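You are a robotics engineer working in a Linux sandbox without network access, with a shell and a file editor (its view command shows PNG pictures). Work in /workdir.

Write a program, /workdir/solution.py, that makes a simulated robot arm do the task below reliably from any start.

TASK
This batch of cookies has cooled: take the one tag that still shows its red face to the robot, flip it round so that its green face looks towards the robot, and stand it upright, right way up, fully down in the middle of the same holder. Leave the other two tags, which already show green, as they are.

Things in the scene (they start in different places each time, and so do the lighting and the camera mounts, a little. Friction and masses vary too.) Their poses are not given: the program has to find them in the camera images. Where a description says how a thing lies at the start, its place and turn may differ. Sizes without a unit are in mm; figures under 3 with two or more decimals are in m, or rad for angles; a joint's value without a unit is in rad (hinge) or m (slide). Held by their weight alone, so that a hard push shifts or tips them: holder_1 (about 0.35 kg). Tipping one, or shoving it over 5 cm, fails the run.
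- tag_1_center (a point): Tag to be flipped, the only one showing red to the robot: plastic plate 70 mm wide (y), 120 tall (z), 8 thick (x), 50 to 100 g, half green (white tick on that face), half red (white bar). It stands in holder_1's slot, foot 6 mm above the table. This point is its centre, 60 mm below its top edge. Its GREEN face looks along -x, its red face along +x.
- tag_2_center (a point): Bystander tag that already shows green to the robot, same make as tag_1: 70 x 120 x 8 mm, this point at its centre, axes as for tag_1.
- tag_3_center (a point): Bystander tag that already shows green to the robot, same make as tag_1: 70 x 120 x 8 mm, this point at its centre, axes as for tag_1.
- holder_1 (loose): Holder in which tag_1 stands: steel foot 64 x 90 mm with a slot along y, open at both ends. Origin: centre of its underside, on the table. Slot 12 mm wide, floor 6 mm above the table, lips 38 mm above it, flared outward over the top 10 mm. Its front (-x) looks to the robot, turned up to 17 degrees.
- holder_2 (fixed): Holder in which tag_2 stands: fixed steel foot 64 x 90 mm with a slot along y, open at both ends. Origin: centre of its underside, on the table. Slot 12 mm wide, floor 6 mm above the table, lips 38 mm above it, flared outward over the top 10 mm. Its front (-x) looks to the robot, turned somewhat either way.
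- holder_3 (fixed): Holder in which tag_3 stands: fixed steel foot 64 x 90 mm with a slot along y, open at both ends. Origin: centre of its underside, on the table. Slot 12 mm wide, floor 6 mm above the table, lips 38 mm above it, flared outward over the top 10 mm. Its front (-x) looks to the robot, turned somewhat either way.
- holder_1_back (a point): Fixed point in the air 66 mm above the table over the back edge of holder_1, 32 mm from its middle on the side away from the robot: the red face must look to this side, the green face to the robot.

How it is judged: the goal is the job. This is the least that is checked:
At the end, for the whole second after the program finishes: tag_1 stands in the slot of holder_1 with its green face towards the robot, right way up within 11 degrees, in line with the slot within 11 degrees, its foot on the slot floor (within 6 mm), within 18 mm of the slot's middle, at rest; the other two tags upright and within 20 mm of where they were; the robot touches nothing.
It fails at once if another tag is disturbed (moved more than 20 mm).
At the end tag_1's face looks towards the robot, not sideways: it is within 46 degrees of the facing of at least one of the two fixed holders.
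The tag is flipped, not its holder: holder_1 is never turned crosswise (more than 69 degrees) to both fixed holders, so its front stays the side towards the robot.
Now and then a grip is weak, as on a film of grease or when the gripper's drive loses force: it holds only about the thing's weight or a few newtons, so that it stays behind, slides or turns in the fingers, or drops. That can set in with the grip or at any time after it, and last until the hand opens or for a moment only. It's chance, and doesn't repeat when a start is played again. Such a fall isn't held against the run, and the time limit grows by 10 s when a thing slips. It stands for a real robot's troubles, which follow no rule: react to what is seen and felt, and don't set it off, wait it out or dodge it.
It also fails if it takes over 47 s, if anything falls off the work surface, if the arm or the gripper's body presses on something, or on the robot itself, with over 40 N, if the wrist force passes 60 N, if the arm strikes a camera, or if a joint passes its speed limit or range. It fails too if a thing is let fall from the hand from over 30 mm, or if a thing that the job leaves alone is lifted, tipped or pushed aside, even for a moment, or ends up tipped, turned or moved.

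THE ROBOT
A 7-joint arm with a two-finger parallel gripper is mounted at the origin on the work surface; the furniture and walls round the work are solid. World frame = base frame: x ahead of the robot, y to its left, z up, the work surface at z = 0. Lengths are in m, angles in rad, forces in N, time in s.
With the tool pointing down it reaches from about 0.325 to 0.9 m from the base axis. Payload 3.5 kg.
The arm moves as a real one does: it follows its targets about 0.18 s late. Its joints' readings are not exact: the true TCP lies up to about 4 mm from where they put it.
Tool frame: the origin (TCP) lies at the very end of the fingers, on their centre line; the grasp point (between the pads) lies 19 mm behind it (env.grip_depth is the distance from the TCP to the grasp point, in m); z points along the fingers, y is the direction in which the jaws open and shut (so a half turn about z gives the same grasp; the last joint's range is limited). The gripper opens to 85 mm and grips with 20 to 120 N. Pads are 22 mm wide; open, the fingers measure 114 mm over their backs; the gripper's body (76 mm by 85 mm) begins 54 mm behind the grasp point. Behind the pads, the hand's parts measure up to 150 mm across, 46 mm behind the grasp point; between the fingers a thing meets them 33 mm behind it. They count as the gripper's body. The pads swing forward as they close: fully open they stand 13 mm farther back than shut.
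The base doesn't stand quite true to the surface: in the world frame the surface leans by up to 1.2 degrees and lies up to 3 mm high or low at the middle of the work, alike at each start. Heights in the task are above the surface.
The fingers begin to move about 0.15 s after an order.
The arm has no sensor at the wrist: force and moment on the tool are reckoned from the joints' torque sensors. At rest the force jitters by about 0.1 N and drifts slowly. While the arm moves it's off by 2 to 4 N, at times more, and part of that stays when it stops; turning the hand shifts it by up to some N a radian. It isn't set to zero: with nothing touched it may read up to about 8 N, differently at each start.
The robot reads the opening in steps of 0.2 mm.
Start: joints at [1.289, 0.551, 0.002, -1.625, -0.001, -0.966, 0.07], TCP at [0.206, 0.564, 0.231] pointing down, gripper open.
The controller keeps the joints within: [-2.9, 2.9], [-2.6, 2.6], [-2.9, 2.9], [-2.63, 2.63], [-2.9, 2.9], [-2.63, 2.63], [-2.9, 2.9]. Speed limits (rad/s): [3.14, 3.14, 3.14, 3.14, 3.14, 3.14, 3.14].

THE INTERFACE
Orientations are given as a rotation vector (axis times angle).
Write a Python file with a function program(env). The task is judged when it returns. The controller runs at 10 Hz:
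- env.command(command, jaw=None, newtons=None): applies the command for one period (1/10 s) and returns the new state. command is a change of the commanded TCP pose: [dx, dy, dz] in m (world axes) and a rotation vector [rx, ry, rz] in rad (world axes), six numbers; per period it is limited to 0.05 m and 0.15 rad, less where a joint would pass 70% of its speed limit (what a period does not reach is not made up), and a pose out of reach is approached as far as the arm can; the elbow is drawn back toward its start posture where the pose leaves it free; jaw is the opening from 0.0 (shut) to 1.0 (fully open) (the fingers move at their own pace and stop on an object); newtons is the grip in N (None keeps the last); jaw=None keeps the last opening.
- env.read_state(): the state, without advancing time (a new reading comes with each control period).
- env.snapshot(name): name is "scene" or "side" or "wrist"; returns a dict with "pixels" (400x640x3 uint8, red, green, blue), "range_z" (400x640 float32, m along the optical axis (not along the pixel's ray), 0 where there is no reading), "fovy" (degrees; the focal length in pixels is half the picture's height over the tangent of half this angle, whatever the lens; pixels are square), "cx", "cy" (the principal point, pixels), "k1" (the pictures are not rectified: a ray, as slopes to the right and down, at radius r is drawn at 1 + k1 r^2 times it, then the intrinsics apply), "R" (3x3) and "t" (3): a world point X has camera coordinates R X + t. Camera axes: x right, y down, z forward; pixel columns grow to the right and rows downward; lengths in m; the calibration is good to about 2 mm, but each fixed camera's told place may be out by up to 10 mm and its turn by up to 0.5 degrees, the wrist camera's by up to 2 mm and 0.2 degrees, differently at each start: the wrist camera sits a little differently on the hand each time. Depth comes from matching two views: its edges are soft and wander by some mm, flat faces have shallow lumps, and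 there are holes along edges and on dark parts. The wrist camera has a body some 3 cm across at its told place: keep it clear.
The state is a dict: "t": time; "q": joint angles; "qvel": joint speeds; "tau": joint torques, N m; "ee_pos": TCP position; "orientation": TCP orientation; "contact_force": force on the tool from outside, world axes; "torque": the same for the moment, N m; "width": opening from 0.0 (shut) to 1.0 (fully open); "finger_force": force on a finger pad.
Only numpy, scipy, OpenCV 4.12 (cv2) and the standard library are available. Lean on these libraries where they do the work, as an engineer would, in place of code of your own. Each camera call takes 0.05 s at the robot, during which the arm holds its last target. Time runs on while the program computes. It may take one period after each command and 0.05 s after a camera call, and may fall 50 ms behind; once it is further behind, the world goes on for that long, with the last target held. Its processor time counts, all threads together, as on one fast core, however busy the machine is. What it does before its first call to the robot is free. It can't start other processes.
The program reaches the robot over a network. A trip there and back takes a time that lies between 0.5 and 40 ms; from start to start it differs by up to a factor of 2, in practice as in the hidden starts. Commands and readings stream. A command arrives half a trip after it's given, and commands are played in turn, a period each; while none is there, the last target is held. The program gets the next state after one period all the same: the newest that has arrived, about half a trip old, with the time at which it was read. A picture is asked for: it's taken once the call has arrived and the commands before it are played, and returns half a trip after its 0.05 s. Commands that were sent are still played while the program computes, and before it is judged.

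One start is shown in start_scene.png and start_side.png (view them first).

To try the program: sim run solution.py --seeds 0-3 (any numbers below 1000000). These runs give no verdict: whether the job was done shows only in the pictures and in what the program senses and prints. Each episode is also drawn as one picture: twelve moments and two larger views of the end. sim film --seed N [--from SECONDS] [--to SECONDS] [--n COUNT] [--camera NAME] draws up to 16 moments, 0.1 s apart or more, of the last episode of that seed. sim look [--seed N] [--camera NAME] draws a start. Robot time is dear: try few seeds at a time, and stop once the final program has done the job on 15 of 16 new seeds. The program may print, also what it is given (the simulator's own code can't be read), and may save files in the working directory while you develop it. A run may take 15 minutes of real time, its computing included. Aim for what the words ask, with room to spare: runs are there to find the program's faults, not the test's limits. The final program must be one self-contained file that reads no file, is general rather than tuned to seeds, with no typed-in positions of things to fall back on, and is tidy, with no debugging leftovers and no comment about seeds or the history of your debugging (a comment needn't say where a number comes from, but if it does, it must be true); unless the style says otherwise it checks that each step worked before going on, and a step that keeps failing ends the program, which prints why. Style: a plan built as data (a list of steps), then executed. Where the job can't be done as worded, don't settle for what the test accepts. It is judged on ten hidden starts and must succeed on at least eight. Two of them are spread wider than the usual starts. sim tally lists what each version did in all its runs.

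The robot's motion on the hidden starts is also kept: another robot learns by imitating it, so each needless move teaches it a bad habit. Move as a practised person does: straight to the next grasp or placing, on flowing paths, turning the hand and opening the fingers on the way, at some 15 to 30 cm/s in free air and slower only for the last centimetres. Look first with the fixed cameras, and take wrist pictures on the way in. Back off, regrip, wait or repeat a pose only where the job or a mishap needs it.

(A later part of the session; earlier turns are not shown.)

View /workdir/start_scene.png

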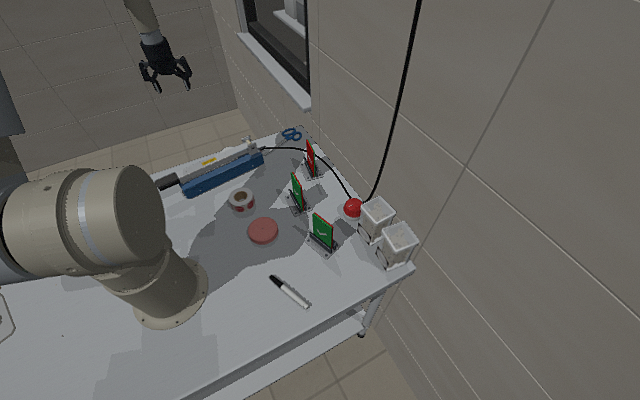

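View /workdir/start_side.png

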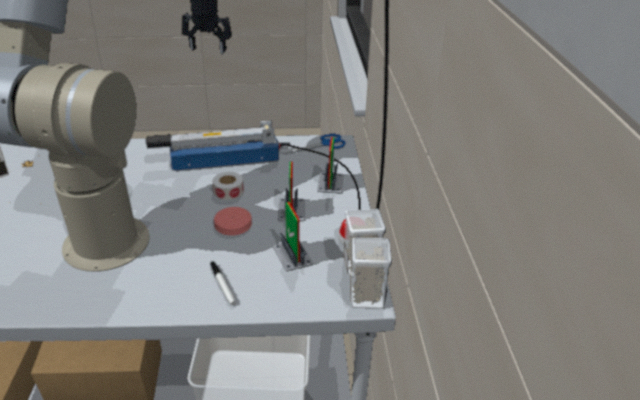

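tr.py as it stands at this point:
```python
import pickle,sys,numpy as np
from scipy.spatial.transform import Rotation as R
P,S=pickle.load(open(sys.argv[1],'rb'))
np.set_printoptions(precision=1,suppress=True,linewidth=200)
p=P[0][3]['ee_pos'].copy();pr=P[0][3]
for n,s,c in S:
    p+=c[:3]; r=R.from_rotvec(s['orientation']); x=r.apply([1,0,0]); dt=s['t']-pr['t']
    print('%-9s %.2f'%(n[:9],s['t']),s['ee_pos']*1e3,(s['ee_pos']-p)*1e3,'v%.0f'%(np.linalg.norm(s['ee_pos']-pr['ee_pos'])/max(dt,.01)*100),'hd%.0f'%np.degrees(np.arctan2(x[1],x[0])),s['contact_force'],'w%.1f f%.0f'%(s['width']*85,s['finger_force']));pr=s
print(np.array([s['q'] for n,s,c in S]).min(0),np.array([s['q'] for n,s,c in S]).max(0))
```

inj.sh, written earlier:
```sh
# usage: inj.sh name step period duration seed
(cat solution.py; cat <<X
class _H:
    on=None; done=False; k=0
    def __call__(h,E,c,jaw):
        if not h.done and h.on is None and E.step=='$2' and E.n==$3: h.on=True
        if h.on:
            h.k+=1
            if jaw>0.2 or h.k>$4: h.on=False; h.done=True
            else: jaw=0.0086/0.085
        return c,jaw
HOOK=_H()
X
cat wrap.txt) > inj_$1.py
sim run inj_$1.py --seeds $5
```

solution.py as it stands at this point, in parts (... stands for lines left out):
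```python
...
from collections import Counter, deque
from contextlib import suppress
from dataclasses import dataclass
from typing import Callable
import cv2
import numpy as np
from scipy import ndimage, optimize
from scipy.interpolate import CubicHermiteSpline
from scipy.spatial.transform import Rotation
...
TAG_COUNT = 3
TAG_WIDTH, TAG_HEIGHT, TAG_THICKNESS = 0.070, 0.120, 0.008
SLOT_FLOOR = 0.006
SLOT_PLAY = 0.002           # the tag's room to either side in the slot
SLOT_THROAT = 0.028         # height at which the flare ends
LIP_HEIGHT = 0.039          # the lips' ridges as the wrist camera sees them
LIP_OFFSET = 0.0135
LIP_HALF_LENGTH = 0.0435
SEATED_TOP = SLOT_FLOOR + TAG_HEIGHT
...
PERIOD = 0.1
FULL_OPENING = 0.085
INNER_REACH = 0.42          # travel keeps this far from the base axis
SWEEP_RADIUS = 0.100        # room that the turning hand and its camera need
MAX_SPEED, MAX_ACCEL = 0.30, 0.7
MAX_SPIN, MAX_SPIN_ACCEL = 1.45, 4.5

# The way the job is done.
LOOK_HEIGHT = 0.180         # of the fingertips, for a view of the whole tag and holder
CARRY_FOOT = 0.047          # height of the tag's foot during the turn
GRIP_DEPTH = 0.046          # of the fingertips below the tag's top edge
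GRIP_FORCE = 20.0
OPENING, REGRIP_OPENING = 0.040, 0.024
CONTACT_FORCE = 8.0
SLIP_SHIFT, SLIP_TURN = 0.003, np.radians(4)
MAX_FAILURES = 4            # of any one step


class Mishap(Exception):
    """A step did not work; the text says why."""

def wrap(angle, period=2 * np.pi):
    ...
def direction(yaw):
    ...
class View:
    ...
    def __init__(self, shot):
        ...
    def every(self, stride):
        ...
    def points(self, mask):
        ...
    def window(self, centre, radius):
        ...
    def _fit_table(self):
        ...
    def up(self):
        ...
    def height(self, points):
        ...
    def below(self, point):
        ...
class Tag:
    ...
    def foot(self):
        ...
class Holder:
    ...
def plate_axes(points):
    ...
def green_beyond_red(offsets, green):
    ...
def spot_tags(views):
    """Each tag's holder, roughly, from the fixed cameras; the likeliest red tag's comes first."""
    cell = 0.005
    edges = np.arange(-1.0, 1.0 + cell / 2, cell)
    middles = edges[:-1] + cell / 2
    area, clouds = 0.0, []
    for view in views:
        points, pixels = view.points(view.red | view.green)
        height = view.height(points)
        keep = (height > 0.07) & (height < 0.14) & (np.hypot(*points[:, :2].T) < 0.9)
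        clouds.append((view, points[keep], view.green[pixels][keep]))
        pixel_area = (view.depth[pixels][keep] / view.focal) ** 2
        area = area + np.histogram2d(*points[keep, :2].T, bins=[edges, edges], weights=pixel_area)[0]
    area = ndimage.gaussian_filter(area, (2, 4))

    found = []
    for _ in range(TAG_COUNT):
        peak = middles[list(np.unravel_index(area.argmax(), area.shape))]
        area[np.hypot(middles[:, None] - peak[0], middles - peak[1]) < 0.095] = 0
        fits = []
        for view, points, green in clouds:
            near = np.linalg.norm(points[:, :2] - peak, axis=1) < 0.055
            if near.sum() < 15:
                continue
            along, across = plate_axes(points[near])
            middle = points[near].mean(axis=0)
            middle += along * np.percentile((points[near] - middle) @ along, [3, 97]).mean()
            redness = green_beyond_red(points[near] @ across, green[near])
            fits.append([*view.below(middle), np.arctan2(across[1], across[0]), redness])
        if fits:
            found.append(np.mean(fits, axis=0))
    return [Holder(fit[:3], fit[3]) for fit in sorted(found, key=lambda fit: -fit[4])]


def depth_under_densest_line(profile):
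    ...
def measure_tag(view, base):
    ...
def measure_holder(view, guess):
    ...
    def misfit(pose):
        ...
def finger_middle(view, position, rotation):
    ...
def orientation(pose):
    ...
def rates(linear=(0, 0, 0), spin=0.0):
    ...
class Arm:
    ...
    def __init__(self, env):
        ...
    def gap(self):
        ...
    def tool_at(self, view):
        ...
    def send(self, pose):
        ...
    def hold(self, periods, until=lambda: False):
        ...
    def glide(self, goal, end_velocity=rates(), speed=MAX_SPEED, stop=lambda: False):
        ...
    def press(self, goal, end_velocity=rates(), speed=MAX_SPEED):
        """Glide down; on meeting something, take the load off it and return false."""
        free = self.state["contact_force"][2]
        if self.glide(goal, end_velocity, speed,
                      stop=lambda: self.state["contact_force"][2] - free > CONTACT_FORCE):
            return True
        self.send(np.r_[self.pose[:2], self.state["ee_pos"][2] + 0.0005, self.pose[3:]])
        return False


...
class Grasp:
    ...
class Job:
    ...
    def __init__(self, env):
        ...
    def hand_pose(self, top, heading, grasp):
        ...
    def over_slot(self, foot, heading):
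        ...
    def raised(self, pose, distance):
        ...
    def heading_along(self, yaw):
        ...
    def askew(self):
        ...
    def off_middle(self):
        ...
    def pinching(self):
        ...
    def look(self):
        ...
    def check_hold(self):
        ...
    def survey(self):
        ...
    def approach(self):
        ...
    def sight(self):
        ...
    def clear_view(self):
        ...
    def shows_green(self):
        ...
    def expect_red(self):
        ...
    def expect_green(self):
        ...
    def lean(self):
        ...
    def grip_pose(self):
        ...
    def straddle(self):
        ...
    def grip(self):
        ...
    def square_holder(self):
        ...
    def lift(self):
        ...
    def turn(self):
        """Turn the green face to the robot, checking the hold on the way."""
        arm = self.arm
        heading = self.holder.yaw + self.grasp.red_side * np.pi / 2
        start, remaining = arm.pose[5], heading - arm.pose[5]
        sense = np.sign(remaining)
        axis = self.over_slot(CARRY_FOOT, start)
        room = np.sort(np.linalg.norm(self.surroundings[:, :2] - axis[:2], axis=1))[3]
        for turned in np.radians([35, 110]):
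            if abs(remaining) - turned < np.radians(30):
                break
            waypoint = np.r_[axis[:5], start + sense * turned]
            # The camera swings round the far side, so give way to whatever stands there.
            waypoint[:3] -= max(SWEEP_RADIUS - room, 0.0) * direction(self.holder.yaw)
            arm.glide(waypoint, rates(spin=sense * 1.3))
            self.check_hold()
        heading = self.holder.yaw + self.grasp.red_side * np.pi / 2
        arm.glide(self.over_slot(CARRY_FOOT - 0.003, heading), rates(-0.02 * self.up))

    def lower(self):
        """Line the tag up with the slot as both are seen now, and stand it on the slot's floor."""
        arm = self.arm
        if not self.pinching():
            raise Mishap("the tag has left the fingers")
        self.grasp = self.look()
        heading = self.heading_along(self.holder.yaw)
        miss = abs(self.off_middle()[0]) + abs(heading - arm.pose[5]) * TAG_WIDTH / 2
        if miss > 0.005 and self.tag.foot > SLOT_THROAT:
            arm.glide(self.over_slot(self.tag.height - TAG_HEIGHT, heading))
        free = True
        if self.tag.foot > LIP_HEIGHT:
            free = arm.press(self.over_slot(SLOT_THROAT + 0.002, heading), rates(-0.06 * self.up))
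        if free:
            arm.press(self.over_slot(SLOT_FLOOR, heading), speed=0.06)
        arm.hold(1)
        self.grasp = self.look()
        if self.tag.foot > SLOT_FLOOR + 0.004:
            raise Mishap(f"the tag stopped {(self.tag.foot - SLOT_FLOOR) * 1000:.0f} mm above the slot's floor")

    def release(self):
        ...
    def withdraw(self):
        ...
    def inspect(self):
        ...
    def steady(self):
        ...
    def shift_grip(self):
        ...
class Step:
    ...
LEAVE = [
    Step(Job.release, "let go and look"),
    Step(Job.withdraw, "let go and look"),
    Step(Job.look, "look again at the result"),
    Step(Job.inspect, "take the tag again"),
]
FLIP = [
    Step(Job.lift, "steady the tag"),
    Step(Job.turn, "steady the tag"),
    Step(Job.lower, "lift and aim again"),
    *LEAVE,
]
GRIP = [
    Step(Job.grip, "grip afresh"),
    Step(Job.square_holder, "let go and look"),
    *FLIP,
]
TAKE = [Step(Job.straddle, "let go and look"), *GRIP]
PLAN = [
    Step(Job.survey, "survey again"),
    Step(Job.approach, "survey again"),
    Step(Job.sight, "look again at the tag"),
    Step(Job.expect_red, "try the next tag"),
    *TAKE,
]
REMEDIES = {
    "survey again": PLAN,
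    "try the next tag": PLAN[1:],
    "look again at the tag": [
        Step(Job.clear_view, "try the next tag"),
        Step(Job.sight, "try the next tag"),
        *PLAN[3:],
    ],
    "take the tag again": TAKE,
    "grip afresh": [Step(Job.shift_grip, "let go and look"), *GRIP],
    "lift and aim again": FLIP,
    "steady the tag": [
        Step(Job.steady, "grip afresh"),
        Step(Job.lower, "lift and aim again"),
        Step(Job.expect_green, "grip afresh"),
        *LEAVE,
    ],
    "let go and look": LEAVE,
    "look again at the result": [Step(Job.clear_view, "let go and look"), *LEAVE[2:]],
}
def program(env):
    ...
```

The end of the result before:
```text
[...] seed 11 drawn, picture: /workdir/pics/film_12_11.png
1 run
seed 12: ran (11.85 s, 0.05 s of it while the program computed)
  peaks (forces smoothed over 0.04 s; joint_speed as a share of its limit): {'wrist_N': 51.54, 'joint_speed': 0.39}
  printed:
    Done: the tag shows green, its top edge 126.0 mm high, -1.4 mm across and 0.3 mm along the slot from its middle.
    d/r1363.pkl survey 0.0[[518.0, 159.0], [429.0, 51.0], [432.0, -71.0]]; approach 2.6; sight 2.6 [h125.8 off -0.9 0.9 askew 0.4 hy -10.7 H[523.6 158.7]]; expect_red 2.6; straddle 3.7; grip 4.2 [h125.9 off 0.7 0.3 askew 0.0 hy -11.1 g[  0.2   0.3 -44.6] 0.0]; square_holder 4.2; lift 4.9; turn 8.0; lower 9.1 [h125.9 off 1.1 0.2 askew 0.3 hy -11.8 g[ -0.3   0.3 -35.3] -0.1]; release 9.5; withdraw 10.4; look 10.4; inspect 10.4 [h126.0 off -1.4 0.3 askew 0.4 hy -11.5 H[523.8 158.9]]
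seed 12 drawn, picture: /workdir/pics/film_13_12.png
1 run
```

```bash
cd /workdir; python3 tr.py d/r1363.pkl | grep -E "lower|release"; echo;  python3 tr.py d/r1340.pkl | sed -n 48,105p
```

```text
lower     8.22 [525.8 159.3 119. ] [1.2 1.4 3.5] v1 hd-100 [ 4.9  5.7 -2.5] w7.6 f26
lower     8.32 [526.2 158.8 118. ] [2.5 2.  7.5] v1 hd-101 [ 4.6  5.4 -0.8] w8.3 f0
lower     8.42 [525.9 157.7 115.2] [ 3.   1.3 10.7] v3 hd-101 [ 3.7  5.6 -1.8] w7.6 f24
lower     8.52 [525.2 156.6 110.8] [ 2.4 -0.2 12.2] v5 hd-102 [ 6.1  6.  -2.5] w7.6 f24
lower     8.62 [524.1 156.2 104.8] [ 1.6 -0.9 11.8] v6 hd-102 [ 3.9  7.  -1.7] w7.6 f24
lower     8.72 [524.1 156.2  99.3] [ 1.5 -1.  11.2] v6 hd-102 [ 4.7  6.6 -1.8] w7.6 f24
lower     8.82 [524.1 156.5  94.1] [ 1.6 -1.  10. ] v5 hd-102 [ 4.4  6.5 -1.3] w7.6 f24
lower     8.92 [524.3 156.6  89.8] [ 1.9 -1.   8.4] v4 hd-102 [-1.4  7.1 13.5] w7.6 f26
lower     9.02 [525.8 156.5  89.6] [ 3.5 -1.3 -0.7] v2 hd-102 [-2.7 10.4 54.9] w7.6 f33
lower     9.12 [525.6 156.6  89.7] [ 4.  -1.4 -0.6] v0 hd-102 [-0.7  9.3 36.3] w7.6 f29
release   9.30 [523.3 157.1  90. ] [ 2.1 -1.  -0.4] v1 hd-102 [ 4.6  6.2 -0.2] w7.6 f24
release   9.40 [522.7 157.3  90. ] [ 0.9 -0.7 -0.4] v1 hd-102 [4.6 6.  0.5] w9.0 f0
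release   9.50 [522.6 157.3  90.1] [ 0.5 -0.6 -0.3] v0 hd-102 [4.6 5.5 0.6] w23.4 f0

lift      5.20 [426.9 -68.9  76.7] [ 2.1 -0.9 -7.3] v0 hd75 [-1.1  1.6  1.5] w7.6 f27
lift      5.30 [425.1 -67.9  78.2] [  0.3   0.1 -13.7] v2 hd75 [-1.8  2.5 -3.4] w7.6 f26
lift      5.40 [424.9 -68.1  83.8] [ -0.5   0.4 -16.4] v6 hd75 [-2.4  2.2 -3.3] w7.6 f26
lift      5.50 [425.9 -68.5  91.9] [  0.    0.2 -15.7] v8 hd75 [-2.9  1.3 -3.4] w7.6 f26
lift      5.60 [426.9 -68.8 100.1] [  1.2  -0.2 -12.2] v8 hd75 [-2.5  0.9 -3.1] w7.6 f26
turn      5.78 [427.5 -69.1 110.9] [ 2.  -0.6 -4. ] v6 hd75 [-1.7  0.9 -2.4] w7.6 f26
turn      5.88 [426.8 -69.1 112.7] [ 1.6 -1.  -3.8] v2 hd74 [-1.5 -0.2 -3.2] w7.6 f26
turn      5.98 [426.5 -69.2 114.6] [ 1.1 -1.8 -2.9] v2 hd73 [-1.8  0.9 -2. ] w8.3 f0
turn      6.08 [426.5 -68.8 116.5] [ 1.1 -2.1 -1.4] v2 hd70 [-3.3  2.1 -2.1] w8.7 f0
turn      6.18 [426.7 -68.1 117.9] [ 1.3 -2.1 -0.2] v2 hd66 [-3.4  2.2 -2.2] w8.7 f0
turn      6.28 [426.7 -67.4 118.3] [ 1.4 -1.9  0.4] v1 hd61 [-4.5  1.6 -1.8] w8.7 f1
turn      6.38 [426.6 -66.7 118.4] [ 1.2 -1.4  0.5] v1 hd54 [-3.5  0.9 -3. ] w8.7 f1
steady    6.58 [426.7 -66.  118.1] [ 1.3 -0.6  0.2] v0 hd43 [-4.3  2.4 -1.8] w8.7 f1
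steady    6.67 [426.7 -65.8 118. ] [ 1.4 -0.3  0.1] v0 hd41 [-5.   3.1 -2.1] w8.7 f1
lower     6.94 [426.5 -65.9 118.2] [ 1.1 -0.6  0.6] v0 hd40 [-4.5  3.5 -4.3] w8.7 f1
lower     7.04 [426.5 -66.3 118.3] [ 0.7 -1.8  1.2] v0 hd40 [-4.7  4.2 -3.8] w8.7 f1
lower     7.14 [426.3 -66.3 118.2] [ 0.  -2.8  1.9] v0 hd40 [-5.1  2.8 -2.6] w8.7 f0
lower     7.24 [427.2 -64.6 117.4] [ 0.5 -2.1  1.7] v2 hd42 [-5.   3.1 -2.7] w8.7 f0
lower     7.34 [427.8 -63.6 116.4] [ 0.9 -1.1  1. ] v2 hd43 [-3.7  2.6 -1.8] w8.7 f0
lower     7.44 [428.1 -62.6 115.5] [1.4 0.1 0.1] v1 hd44 [-4.   1.6 -1.1] w8.7 f0
shift_gri 7.62 [427.7 -63.9 115.7] [ 1.  -1.2  0.3] v1 hd45 [-3.5  0.9 -1.4] w8.7 f0
shift_gri 7.72 [428.  -63.3 115.5] [ 1.1 -1.1  0.1] v1 hd45 [-3.6  1.6 -1.8] w10.0 f0
shift_gri 7.83 [428.4 -63.1 115.7] [ 1.6 -0.8  0.3] v1 hd45 [-3.2  0.8 -2.1] w23.4 f0
shift_gri 8.01 [427.9 -62.8 115.8] [ 1.3 -0.4  2.1] v0 hd45 [-3.5  1.1 -2.2] w24.1 f0
shift_gri 8.11 [428.2 -62.8 115.3] [ 1.4 -0.5  6.1] v1 hd45 [-2.8  1.3 -1.4] w24.1 f0
shift_gri 8.21 [428.4 -63.  113.4] [ 1.5 -0.7 10.6] v2 hd45 [-2.6  1.1 -1.9] w24.1 f0
shift_gri 8.31 [428.8 -62.9 109.4] [ 1.8 -0.8 14. ] v4 hd45 [-2.5  0.6 -1.4] w24.1 f0
shift_gri 8.41 [428.6 -62.8 103.1] [ 1.6 -0.8 15.1] v6 hd45 [-3.9  1.3 -1.4] w24.1 f0
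shift_gri 8.51 [428.3 -62.8  95.9] [ 1.1 -0.9 14.2] v7 hd44 [-3.5  2.2 -2.7] w24.1 f0
shift_gri 8.61 [428.1 -62.8  88.8] [ 0.7 -1.  11.6] v7 hd44 [-4.7  2.8 -2.2] w24.1 f0
shift_gri 8.71 [428.1 -62.8  82.7] [ 0.6 -1.   7.2] v6 hd44 [-5.4  2.4 -2.6] w24.1 f0
grip      8.81 [428.2 -62.8  78.5] [ 0.5 -1.1  3. ] v4 hd43 [-5.   2.4 -2.4] w24.1 f0
grip      8.91 [428.6 -62.6  76.6] [ 0.7 -1.   1.1] v2 hd43 [-4.7  2.  -2.4] w22.7 f0
grip      9.01 [429.  -62.2  76. ] [ 1.2 -0.7  0.6] v1 hd43 [-5.5  1.7 -1. ] w8.3 f1
grip      9.11 [429.4 -62.2  76. ] [ 1.6 -0.5  0.6] v0 hd43 [-5.3  1.3  6.8] w7.6 f26
square_ho 9.29 [429.4 -62.2  76.1] [ 1.8 -0.5  0.5] v0 hd43 [-5.3  1.3  8.4] w7.6 f26
square_ho 9.39 [429.4 -62.2  76.1] [ 1.9 -0.5  0.3] v0 hd44 [-5.4  1.9  8.9] w7.6 f26
square_ho 9.49 [429.5 -62.2  76.1] [ 2.1 -0.4  0.1] v0 hd45 [-5.4  1.7  7.1] w7.6 f26
square_ho 9.59 [429.4 -62.1  76.1] [ 2.1 -0.3 -0.2] v0 hd47 [-4.8  2.4  6. ] w7.6 f26
square_ho 9.69 [428.9 -62.   76.1] [ 1.8 -0.1 -0.5] v0 hd51 [-4.1  3.1  1.9] w7.6 f25
square_ho 9.79 [428.5 -62.   76.2] [ 1.3  0.  -0.8] v0 hd55 [-3.5  3.2 -1.2] w7.6 f25
square_ho 9.89 [428.3 -62.1  76.5] [ 0.8  0.1 -0.7] v0 hd60 [-5.9  2.6 -1.5] w7.6 f24
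square_ho 9.99 [428.3 -62.2  76.8] [ 0.7 -0.  -0.6] v0 hd64 [-5.5  2.6 -2.4] w7.6 f24
square_ho 10.09 [428.5 -62.4  77.2] [ 0.7 -0.2 -0.3] v0 hd68 [-4.3  2.9 -2. ] w7.6 f24
square_ho 10.19 [428.6 -62.5  77.4] [ 0.8 -0.3 -0.1] v0 hd70 [-2.8  1.4 -1.3] w7.6 f24
lift      10.38 [428.8 -62.6  77.5] [ 1.  -0.4 -2.1] v0 hd72 [-2.3  2.5 -1.4] w7.6 f24
lift      10.47 [428.8 -62.6  77.8] [ 1.  -0.4 -7.4] v0 hd72 [-2.1  2.5 -2. ] w7.6 f24
lift      10.57 [428.8 -62.5  80.2] [  0.9  -0.3 -12.5] v2 hd72 [-2.4  1.8 -3.3] w7.6 f24
lift      10.68 [428.8 -62.8  85.7] [  0.8  -0.5 -15.1] v5 hd72 [-2.1  1.1 -3.3] w7.6 f24
lift      10.78 [429.  -62.9  93. ] [  1.   -0.5 -14.8] v7 hd72 [-2.2  0.9 -3.7] w7.6 f24
lift      10.88 [429.2 -62.9 100.8] [  1.2  -0.6 -11.8] v8 hd72 [-3.   1.2 -3.1] w7.6 f24
turn      11.06 [430.  -62.9 111.2] [ 2.1 -0.4 -3.8] v6 hd72 [-2.6  0.  -2.4] w7.6 f24
turn      11.16 [429.2 -62.8 112.9] [ 1.8  0.1 -3.6] v2 hd72 [-3.   0.9 -3.5] w7.6 f24
turn      11.26 [428.8 -63.1 114.7] [ 1.5  0.4 -2.7] v2 hd70 [-2.1  0.5 -3.4] w7.6 f24
turn      11.36 [428.7 -63.6 116.5] [ 1.5  0.6 -1.1] v2 hd68 [-2.   1.4 -3.1] w7.6 f24
turn      11.46 [428.7 -64.1 117.7] [1.7 0.6 0.1] v1 hd63 [-2.5  1.  -3.8] w7.6 f24
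turn      11.56 [428.5 -64.7 118. ] [1.8 0.5 0.7] v1 hd58 [-3.4  1.7 -3.9] w7.6 f24
turn      11.66 [428.2 -65.2 117.9] [1.5 0.3 0.7] v1 hd52 [-3.   2.6 -3.7] w7.6 f24
```

```bash
cd /workdir; python3 - <<'E'
s=open('solution.py').read()
def rep(a,b):
    global s
    assert s.count(a)==1,a
    s=s.replace(a,b)
rep('''        self.send(np.r_[self.pose[:2], self.state["ee_pos"][2] + 0.0005, self.pose[3:]])
''','''        # The arm lags its target, so it stops soonest if the target first jumps back past it.
        met = self.state["ee_pos"][2]
        for z in (met + 1.5 * max(met - self.pose[2], 0.0), met + 0.0005):
            self.send(np.r_[self.pose[:2], z, self.pose[3:]])
''')
rep('CONTACT_FORCE = 8.0\n','SLOT_SPEED = 0.035          # slow enough to stop gently if the foot lands early\nCONTACT_FORCE = 7.0\n')
rep('rates(-0.06 * self.up))','rates(-SLOT_SPEED * self.up))')
rep('speed=0.06)','speed=SLOT_SPEED)')
rep('self.over_slot(CARRY_FOOT - 0.003, heading), rates(-0.02 * self.up)','self.over_slot(CARRY_FOOT, heading), rates(-0.02 * self.up)')
open('solution.py','w').write(s)
E
bash inj.sh c lower 3 1 12; bash inj.sh d turn 6 99 10; bash inj.sh e turn 18 1 11; bash inj.sh f turn 19 99 12
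```

```text
seed 12: ran (12.2 s)
  peaks (forces smoothed over 0.04 s; joint_speed as a share of its limit): {'wrist_N': 6.21, 'joint_speed': 0.39}
  printed:
    Done: the tag shows green, its top edge 125.9 mm high, 0.3 mm across and -1.0 mm along the slot from its middle.
    d/r1431.pkl survey 0.0[[518.0, 159.0], [429.0, 51.0], [432.0, -71.0]]; approach 2.6; sight 2.6 [h125.8 off -0.9 0.9 askew 0.4 hy -10.7 H[523.6 158.7]]; expect_red 2.6; straddle 3.7; grip 4.2 [h125.9 off 0.7 0.3 askew 0.0 hy -11.1 g[  0.2   0.3 -44.6] 0.0]; square_holder 4.2; lift 4.9; turn 8.0; lower 9.4 [h125.9 off 0.8 -0.7 askew 1.4 hy -10.6 g[  0.7   0.4 -43.6] -0.1]; release 9.8; withdraw 10.8; look 10.8; inspect 10.8 [h125.9 off 0.3 -1.0 askew 1.0 hy -10.9 H[523.1 159.2]]
seed 12 drawn, picture: /workdir/pics/film_14_12.png
1 run
seed 10: ran (14.08 s, 0.08 s of it while the program computed)
  peaks (forces smoothed over 0.04 s; joint_speed as a share of its limit): {'wrist_N': 6.45, 'joint_speed': 0.36}
  printed:
    'turn' failed at 5.3 s: the tag slipped by 9 mm and 0 degrees. Remedy: steady the tag.
    'steady' failed at 5.6 s: the tag lies across the lips. Remedy: grip afresh.
    Done: the tag shows green, its top edge 125.9 mm high, 0.4 mm across and -0.3 mm along the slot from its middle.
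    d/r1470.pkl survey 0.0[[407.0, 249.0], [432.0, -156.0], [467.0, -33.0]]; approach 2.2; sight 2.2 [h125.9 off 0.3 6.0 askew 1.3 hy -11.7 H[406.6 241.5]]; expect_red 2.2; straddle 3.4; grip 3.9 [h125.9 off 1.8 5.1 askew 0.1 hy -12.7 g[ -0.2  -0.8 -44.7] 0.0]; square_holder 3.9; lift 4.5; turn 5.3; steady 5.6 [h159.6 off -0.3 1.0 askew 32.8 hy -12.7 g[  0.2  -0.8 -37. ] -0.1]; shift_grip 6.4; grip 6.8 [h159.4 off 0.2 1.0 askew 33.8 hy -12.7 g[  0.4  -0.8 -45.6] -0.0]; square_holder 6.8; lift 7.1; turn 9.8; lower 11.2 [h126.9 off 0.3 0.2 askew 0.1 hy -12.4 g[  0.   -0.8 -42.9] 0.0]; release 11.6; withdraw 12.6; look 12.6; inspect 12.6 [h125.9 off 0.4 -0.3 askew 0.4 hy -12.0 H[409.8 244.9]]
seed 10 drawn, picture: /workdir/pics/film_15_10.png
1 run
seed 11: ran (12.72 s)
  peaks (forces smoothed over 0.04 s; joint_speed as a share of its limit): {'wrist_N': 7.23, 'joint_speed': 0.38}
  printed:
    Done: the tag shows green, its top edge 126.0 mm high, 0.8 mm across and -0.6 mm along the slot from its middle.
    d/r1494.pkl survey 0.0[[420.0, -68.0], [467.0, 269.0], [451.0, 123.0]]; approach 3.3; sight 3.3 [h126.0 off 0.4 -2.5 askew 0.6 hy -15.9 H[427.2 -65.4]]; expect_red 3.3; straddle 4.4; grip 4.9 [h125.9 off 1.8 -3.4 askew 1.0 hy -16.4 g[  0.9   0.9 -44.6] -0.2]; square_holder 4.9; lift 5.6; turn 8.8; lower 10.0 [h126.9 off -0.1 -0.4 askew 0.5 hy -15.9 g[  1.3   0.9 -36.7] 0.1]; release 10.4; withdraw 11.3; look 11.3; inspect 11.3 [h126.0 off 0.8 -0.6 askew 0.7 hy -15.7 H[425.5 -59.5]]
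seed 11 drawn, picture: /workdir/pics/film_16_11.png
1 run
seed 12: ran (17.58 s, 0.07 s of it while the program computed)
  peaks (forces smoothed over 0.04 s; joint_speed as a share of its limit): {'wrist_N': 6.21, 'joint_speed': 0.39}
  printed:
    'inspect' failed at 10.4 s: the tag is off the slot's middle. Remedy: take the tag again.
    Done: the tag shows green, its top edge 125.9 mm high, 0.2 mm across and 0.1 mm along the slot from its middle.
    d/r1517.pkl survey 0.0[[518.0, 159.0], [429.0, 51.0], [432.0, -71.0]]; approach 2.6; sight 2.6 [h125.8 off -0.9 0.9 askew 0.4 hy -10.7 H[523.6 158.7]]; expect_red 2.6; straddle 3.7; grip 4.2 [h125.9 off 0.7 0.3 askew 0.0 hy -11.1 g[  0.2   0.3 -44.6] 0.0]; square_holder 4.2; lift 4.9; turn 8.0; lower 9.1 [h126.0 off 0.2 11.7 askew 0.5 hy -11.3 g[-10.5   0.7 -24.2] -0.1]; release 9.5; withdraw 10.4; look 10.4; inspect 10.4 [h126.0 off 1.5 11.5 askew 0.3 hy -11.1 H[523.1 159. ]]; straddle 11.7; grip 12.2 [h126.0 off 1.8 11.4 askew 0.2 hy -11.2 g[  0.2   0.4 -45.5] 0.2]; square_holder 12.2; lift 12.9; turn 13.3; lower 14.7 [h126.9 off 0.5 0.1 askew 0.5 hy -11.1 g[  0.2   0.4 -45.4] 0.1]; release 15.1; withdraw 16.1; look 16.1; inspect 16.1 [h125.9 off 0.2 0.1 askew 0.6 hy -11.1 H[523.4 159.5]]
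seed 12 drawn, picture: /workdir/pics/film_17_12.png
1 run
```

```bash
cd /workdir; bash inj.sh c lower 3 2 12
(cat solution.py; cat <<'X'
_st=spot_tags
def spot_tags(v):
    r=_st(v); r[0].base=r[0].base+[0.022,0,0]; return [r[2],r[0],r[1]]
SWEEP_RADIUS=0.125
X
cat wrap.txt) > inj_g.py; sim run inj_g.py --seeds 13
```

```text
seed 12: ran (14.31 s, 0.06 s of it while the program computed)
  peaks (forces smoothed over 0.04 s; joint_speed as a share of its limit): {'wrist_N': 38.45, 'joint_speed': 0.39}
  printed:
    'lower' failed at 9.1 s: the tag stopped 8 mm above the slot's floor. Remedy: lift and aim again.
    Done: the tag shows green, its top edge 126.0 mm high, 0.1 mm across and -1.3 mm along the slot from its middle.
    d/r1554.pkl survey 0.0[[518.0, 159.0], [429.0, 51.0], [432.0, -71.0]]; approach 2.6; sight 2.6 [h125.8 off -0.9 0.9 askew 0.4 hy -10.7 H[523.6 158.7]]; expect_red 2.6; straddle 3.7; grip 4.2 [h125.9 off 0.7 0.3 askew 0.0 hy -11.1 g[  0.2   0.3 -44.6] 0.0]; square_holder 4.2; lift 4.9; turn 8.0; lower 9.1 [h133.9 off 0.9 7.6 askew 0.2 hy -11.6 g[ -6.2   0.3 -26.6] -0.5]; lift 9.7; turn 10.2; lower 11.6 [h126.7 off 0.2 -0.5 askew 0.0 hy -11.9 g[ -6.1   0.3 -26.5] -0.5]; release 11.9; withdraw 12.8; look 12.8; inspect 12.8 [h126.0 off 0.1 -1.3 askew 0.5 hy -11.9 H[523.9 160. ]]
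seed 12 drawn, picture: /workdir/pics/film_18_12.png
1 run
seed 13: ran (15.27 s)
  peaks (forces smoothed over 0.04 s; joint_speed as a share of its limit): {'wrist_N': 5.38, 'joint_speed': 0.39}
  printed:
    'expect_red' failed at 3.3 s: this tag already shows green. Remedy: try the next tag.
    Done: the tag shows green, its top edge 126.2 mm high, 0.8 mm across and -0.4 mm along the slot from its middle.
    d/r1576.pkl survey 0.0[[411.0, -69.0], [565.0, 280.0], [432.0, 86.0]]; approach 3.3; sight 3.3 [h126.0 off 0.2 7.5 askew 0.7 hy 9.9 H[422.2 -73.5]]; expect_red 3.3; approach 5.6; sight 5.6 [h126.1 off 0.9 5.5 askew 0.9 hy -8.8 H[549.9 276.3]]; expect_red 5.6; straddle 6.8; grip 7.3 [h126.1 off 0.4 4.9 askew 0.0 hy -8.1 g[ -0.1   1.3 -45.1] -0.2]; square_holder 7.3; lift 8.0; turn 11.1; lower 12.5 [h126.7 off 0.1 -0.7 askew 0.1 hy -8.3 g[  0.    1.4 -45.1] -0.1]; release 12.9; withdraw 13.9; look 13.9; inspect 13.9 [h126.2 off 0.8 -0.4 askew 0.0 hy -8.3 H[546.9 277.5]]
seed 13 drawn, picture: /workdir/pics/film_19_13.png
1 run
```

```bash
cd /workdir; python3 tr.py d/r1554.pkl | grep -E "lower|release" | head -14; cat > rk.py <<'E'
from solution import *
import solution,pickle,glob,sys
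src=open('solution.py').read().replace("return [Holder(fit[:3], fit[3]) for fit in","return [(fit[:2].round(3).tolist(),round(fit[4]*1e3,1)) for fit in"); G={'__name__':'solution'}; exec(src,G)
for f in sys.argv[1:]:
    P,S=pickle.load(open(f,'rb')); print(f,[(a,float(b)) for a,b in G['spot_tags']([View(P[1][2]),View(P[2][2])])])
E
python3 rk.py d/r120*; cat solution.py wrap.txt > dev.py; sim run dev.py --seeds 100-107
```

```text
lower     8.22 [525.8 159.3 122. ] [1.2 1.4 4.8] v1 hd-100 [ 4.8  5.7 -2.5] w7.6 f26
lower     8.32 [526.3 158.8 120.7] [ 2.7  2.  10.6] v1 hd-101 [ 4.6  5.4 -1.6] w7.6 f26
lower     8.42 [525.9 157.8 116.6] [ 3.   1.3 12. ] v4 hd-101 [ 5.   5.5 -1.6] w7.6 f26
lower     8.52 [524.7 156.7 110.6] [ 2.  -0.1  9.6] v6 hd-102 [ 5.9  6.6 -2.1] w8.3 f0
lower     8.62 [524.2 155.9 105.5] [ 1.4 -1.1  8.2] v5 hd-102 [ 4.3  7.  -1. ] w8.7 f0
lower     8.72 [524.1 156.2 101.6] [ 1.4 -1.2  7.9] v4 hd-102 [ 3.5  7.7 -1.6] w7.4 f22
lower     8.82 [524.7 154.9 100.1] [ 2.2 -2.7  9.8] v2 hd-102 [ 1.2  3.9 22.3] w7.4 f27
lower     8.92 [525.3 152.8  98.4] [  3.1  -5.5 -16.5] v3 hd-102 [-1.7  0.6 39.1] w7.4 f30
lower     9.02 [524.5 154.4  99.2] [ 2.7 -5.2 -1.4] v2 hd-102 [ 5.6  6.  -3. ] w7.4 f24
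lower     9.12 [525.  158.8 106.6] [ 3.2 -1.1  6. ] v9 hd-102 [5.1 6.8 2. ] w7.4 f24
lower     10.37 [523.5 151.9 140.1] [ 1.5 -0.3  4.8] v2 hd-102 [ 5.5  6.5 -3.5] w7.4 f24
lower     10.47 [523.3 151.8 139. ] [ 1.3 -0.5 10.6] v1 hd-102 [ 5.5  6.3 -2.9] w7.4 f24
lower     10.57 [523.6 151.9 135.4] [ 1.6 -0.3 12.5] v4 hd-102 [ 4.9  5.9 -1.8] w7.4 f24
lower     10.67 [523.1 151.9 129.2] [ 1.3 -0.3  9.8] v6 hd-102 [ 5.2  6.2 -2. ] w7.4 f24
d/r1202.pkl [([0.407, 0.249], 6.1), ([0.432, -0.156], -6.3), ([0.467, -0.033], -10.5)]
d/r1203.pkl [([0.42, -0.068], 9.1), ([0.467, 0.269], -2.1), ([0.451, 0.123], -6.1)]
d/r1204.pkl [([0.543, 0.28], 5.7), ([0.432, 0.086], -5.8), ([0.411, -0.069], -7.9)]
d/r1206.pkl [([0.518, 0.159], 3.5), ([0.429, 0.051], -3.0), ([0.432, -0.071], -7.0)]
seed 100: ran (12.39 s, 0.07 s of it while the program computed)
  peaks (forces smoothed over 0.04 s; joint_speed as a share of its limit): {'wrist_N': 6.33, 'joint_speed': 0.39}
  printed:
    Done: the tag shows green, its top edge 126.4 mm high, 1.2 mm across and -0.6 mm along the slot from its middle.
    d/r1630.pkl survey 0.0[[514.0, 195.0], [412.0, -183.0], [428.0, -58.0]]; approach 2.6; sight 2.6 [h126.3 off 0.5 2.4 askew 1.2 hy -15.4 H[516.5 199.4]]; expect_red 2.6; straddle 3.7; grip 4.2 [h126.3 off 1.8 2.6 askew 1.2 hy -15.6 g[  0.1   0.1 -44.9] -0.0]; square_holder 4.2; lift 4.9; turn 8.1; lower 9.5 [h126.7 off 0.0 -0.6 askew 0.5 hy -15.4 g[  0.3   0.2 -44.9] 0.1]; release 9.9; withdraw 10.9; look 10.9; inspect 10.9 [h126.4 off 1.2 -0.6 askew 0.4 hy -15.5 H[516.7 203. ]]
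seed 101: ran (12.62 s)
  peaks (forces smoothed over 0.04 s; joint_speed as a share of its limit): {'wrist_N': 5.72, 'joint_speed': 0.39}
  printed:
    Done: the tag shows green, its top edge 126.2 mm high, 0.1 mm across and -0.5 mm along the slot from its middle.
    d/r1628.pkl survey 0.0[[550.0, 110.0], [400.0, 127.0], [464.0, -168.0]]; approach 3.0; sight 3.0 [h126.1 off -0.2 6.3 askew 0.0 hy 3.0 H[558.2 107.6]]; expect_red 3.0; straddle 4.1; grip 4.6 [h126.1 off -1.7 5.7 askew 0.1 hy 3.1 g[  0.7   0.4 -44.9] -0.1]; square_holder 4.6; lift 5.3; turn 8.5; lower 9.8 [h126.8 off -0.2 -0.3 askew 0.1 hy 2.8 g[  0.7   0.6 -45. ] -0.2]; release 10.2; withdraw 11.2; look 11.2; inspect 11.2 [h126.2 off 0.1 -0.5 askew 0.2 hy 3.4 H[554.8 110.4]]
seed 102: ran (12.79 s, 0.05 s of it while the program computed)
  peaks (forces smoothed over 0.04 s; joint_speed as a share of its limit): {'wrist_N': 7.01, 'joint_speed': 0.38}
  printed:
    Done: the tag shows green, its top edge 125.5 mm high, 0.6 mm across and -0.4 mm along the slot from its middle.
    d/r1634.pkl survey 0.0[[463.0, 6.0], [461.0, -121.0], [481.0, 279.0]]; approach 3.2; sight 3.2 [h125.5 off 0.3 6.9 askew 1.1 hy -6.9 H[468.    7.9]]; expect_red 3.2; straddle 4.3; grip 4.8 [h125.5 off 1.9 6.3 askew 1.5 hy -7.2 g[  0.9   0.  -44.2] -0.1]; square_holder 4.8; lift 5.5; turn 8.6; lower 10.0 [h127.0 off 0.2 0.1 askew 0.7 hy -7.0 g[  0.9   0.1 -44.1] -0.1]; release 10.4; withdraw 11.4; look 11.4; inspect 11.4 [h125.5 off 0.6 -0.4 askew 0.8 hy -6.6 H[467.    7.7]]
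seed 103: ran (12.23 s, 0.06 s of it while the program computed)
  peaks (forces smoothed over 0.04 s; joint_speed as a share of its limit): {'wrist_N': 6.44, 'joint_speed': 0.37}
  printed:
    Done: the tag shows green, its top edge 126.0 mm high, -0.3 mm across and -1.0 mm along the slot from its middle.
    d/r1633.pkl survey 0.0[[410.0, 115.0], [518.0, 114.0], [433.0, -52.0]]; approach 2.6; sight 2.6 [h126.0 off 0.0 -1.5 askew 0.7 hy 12.5 H[423.7 119.1]]; expect_red 2.6; straddle 3.7; grip 4.2 [h126.0 off 1.6 -1.5 askew 0.3 hy 12.1 g[  1.4   1.2 -44.7] -0.1]; square_holder 4.2; lift 4.9; turn 8.0; lower 9.4 [h126.9 off 0.2 -0.5 askew 1.0 hy 12.7 g[  1.4   1.3 -44.6] -0.0]; release 9.8; withdraw 10.8; look 10.8; inspect 10.8 [h126.0 off -0.3 -1.0 askew 0.5 hy 12.5 H[419.7 121.8]]
seed 104: ran (13.32 s, 0.05 s of it while the program computed)
  peaks (forces smoothed over 0.04 s; joint_speed as a share of its limit): {'wrist_N': 6.11, 'joint_speed': 0.38}
  printed:
    Done: the tag shows green, its top edge 125.8 mm high, -0.3 mm across and -0.4 mm along the slot from its middle.
    d/r1662.pkl survey 0.0[[453.0, -142.0], [429.0, -18.0], [428.0, 145.0]]; approach 3.7; sight 3.7 [h125.8 off -0.3 1.7 askew 0.6 hy -12.3 H[ 459.6 -144.9]]; expect_red 3.7; straddle 4.8; grip 5.3 [h125.8 off 1.0 1.1 askew 0.1 hy -12.9 g[  0.4  -0.2 -44.6] -0.1]; square_holder 5.3; lift 6.0; turn 9.1; lower 10.5 [h126.9 off -0.2 -0.6 askew 0.6 hy -12.9 g[  0.4  -0.2 -44.6] -0.1]; release 10.9; withdraw 11.9; look 11.9; inspect 11.9 [h125.8 off -0.3 -0.4 askew 0.7 hy -12.6 H[ 459.7 -141.6]]
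seed 105: ran (13.09 s)
  peaks (forces smoothed over 0.04 s; joint_speed as a share of its limit): {'wrist_N': 7.11, 'joint_speed': 0.38}
  printed:
    Done: the tag shows green, its top edge 126.1 mm high, -0.1 mm across and -1.0 mm along the slot from its middle.
    d/r1665.pkl survey 0.0[[456.0, -90.0], [374.0, -199.0], [467.0, 179.0]]; approach 3.5; sight 3.5 [h126.1 off 0.0 0.1 askew 0.1 hy 0.4 H[463.2 -82.4]]; expect_red 3.5; straddle 4.6; grip 5.1 [h126.1 off 1.2 -1.0 askew 0.6 hy -0.1 g[  0.8   2.1 -44.8] -0.2]; square_holder 5.1; lift 5.8; turn 8.9; lower 10.3 [h126.8 off 0.1 -0.7 askew 0.6 hy 0.4 g[  0.9   2.1 -44.8] -0.1]; release 10.7; withdraw 11.7; look 11.7; inspect 11.7 [h126.1 off -0.1 -1.0 askew 0.5 hy 0.3 H[458.8 -81.2]]
seed 106: ran (12.02 s)
  peaks (forces smoothed over 0.04 s; joint_speed as a share of its limit): {'wrist_N': 5.12, 'joint_speed': 0.39}
  printed:
    Done: the tag shows green, its top edge 125.9 mm high, 0.7 mm across and -0.4 mm along the slot from its middle.
    d/r1668.pkl survey 0.0[[531.0, 249.0], [466.0, 32.0], [450.0, -139.0]]; approach 2.4; sight 2.4 [h125.9 off -0.5 -0.4 askew 0.1 hy -0.7 H[536.4 255.9]]; expect_red 2.4; straddle 3.5; grip 4.0 [h125.9 off 0.6 -1.0 askew 1.0 hy -1.6 g[  0.2   0.7 -44.6] -0.1]; square_holder 4.0; lift 4.7; turn 7.8; lower 9.2 [h126.8 off 0.5 -0.0 askew 0.6 hy -1.2 g[  0.2   0.8 -44.6] -0.1]; release 9.6; withdraw 10.6; look 10.6; inspect 10.6 [h125.9 off 0.7 -0.4 askew 0.6 hy -1.1 H[535.4 257.5]]
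seed 107: ran (11.81 s)
  peaks (forces smoothed over 0.04 s; joint_speed as a share of its limit): {'wrist_N': 7.64, 'joint_speed': 0.37}
  printed:
    Done: the tag shows green, its top edge 125.9 mm high, 0.6 mm across and 0.1 mm along the slot from its middle.
    d/r1687.pkl survey 0.0[[379.0, 211.0], [416.0, -140.0], [448.0, 62.0]]; approach 2.2; sight 2.2 [h125.8 off 0.1 3.7 askew 0.7 hy 8.5 H[385.7 212.9]]; expect_red 2.2; straddle 3.3; grip 3.8 [h125.8 off 0.6 3.6 askew 0.8 hy 8.6 g[  0.5   0.9 -44.7] -0.1]; square_holder 3.8; lift 4.5; turn 7.6; lower 9.0 [h126.9 off 0.3 -1.0 askew 0.3 hy 7.7 g[  0.6   1.  -44.7] -0.1]; release 9.4; withdraw 10.4; look 10.4; inspect 10.4 [h125.9 off 0.6 0.1 askew 0.6 hy 8.2 H[384.4 212.6]]
seed 100 drawn, picture: /workdir/pics/film_27_100.png
seed 101 drawn, picture: /workdir/pics/film_27_101.png
seed 102 drawn, picture: /workdir/pics/film_27_102.png
seed 103 drawn, picture: /workdir/pics/film_27_103.png
seed 104 drawn, picture: /workdir/pics/film_27_104.png
seed 105 drawn, picture: /workdir/pics/film_27_105.png
seed 106 drawn, picture: /workdir/pics/film_27_106.png
seed 107 drawn, picture: /workdir/pics/film_27_107.png
8 run
```

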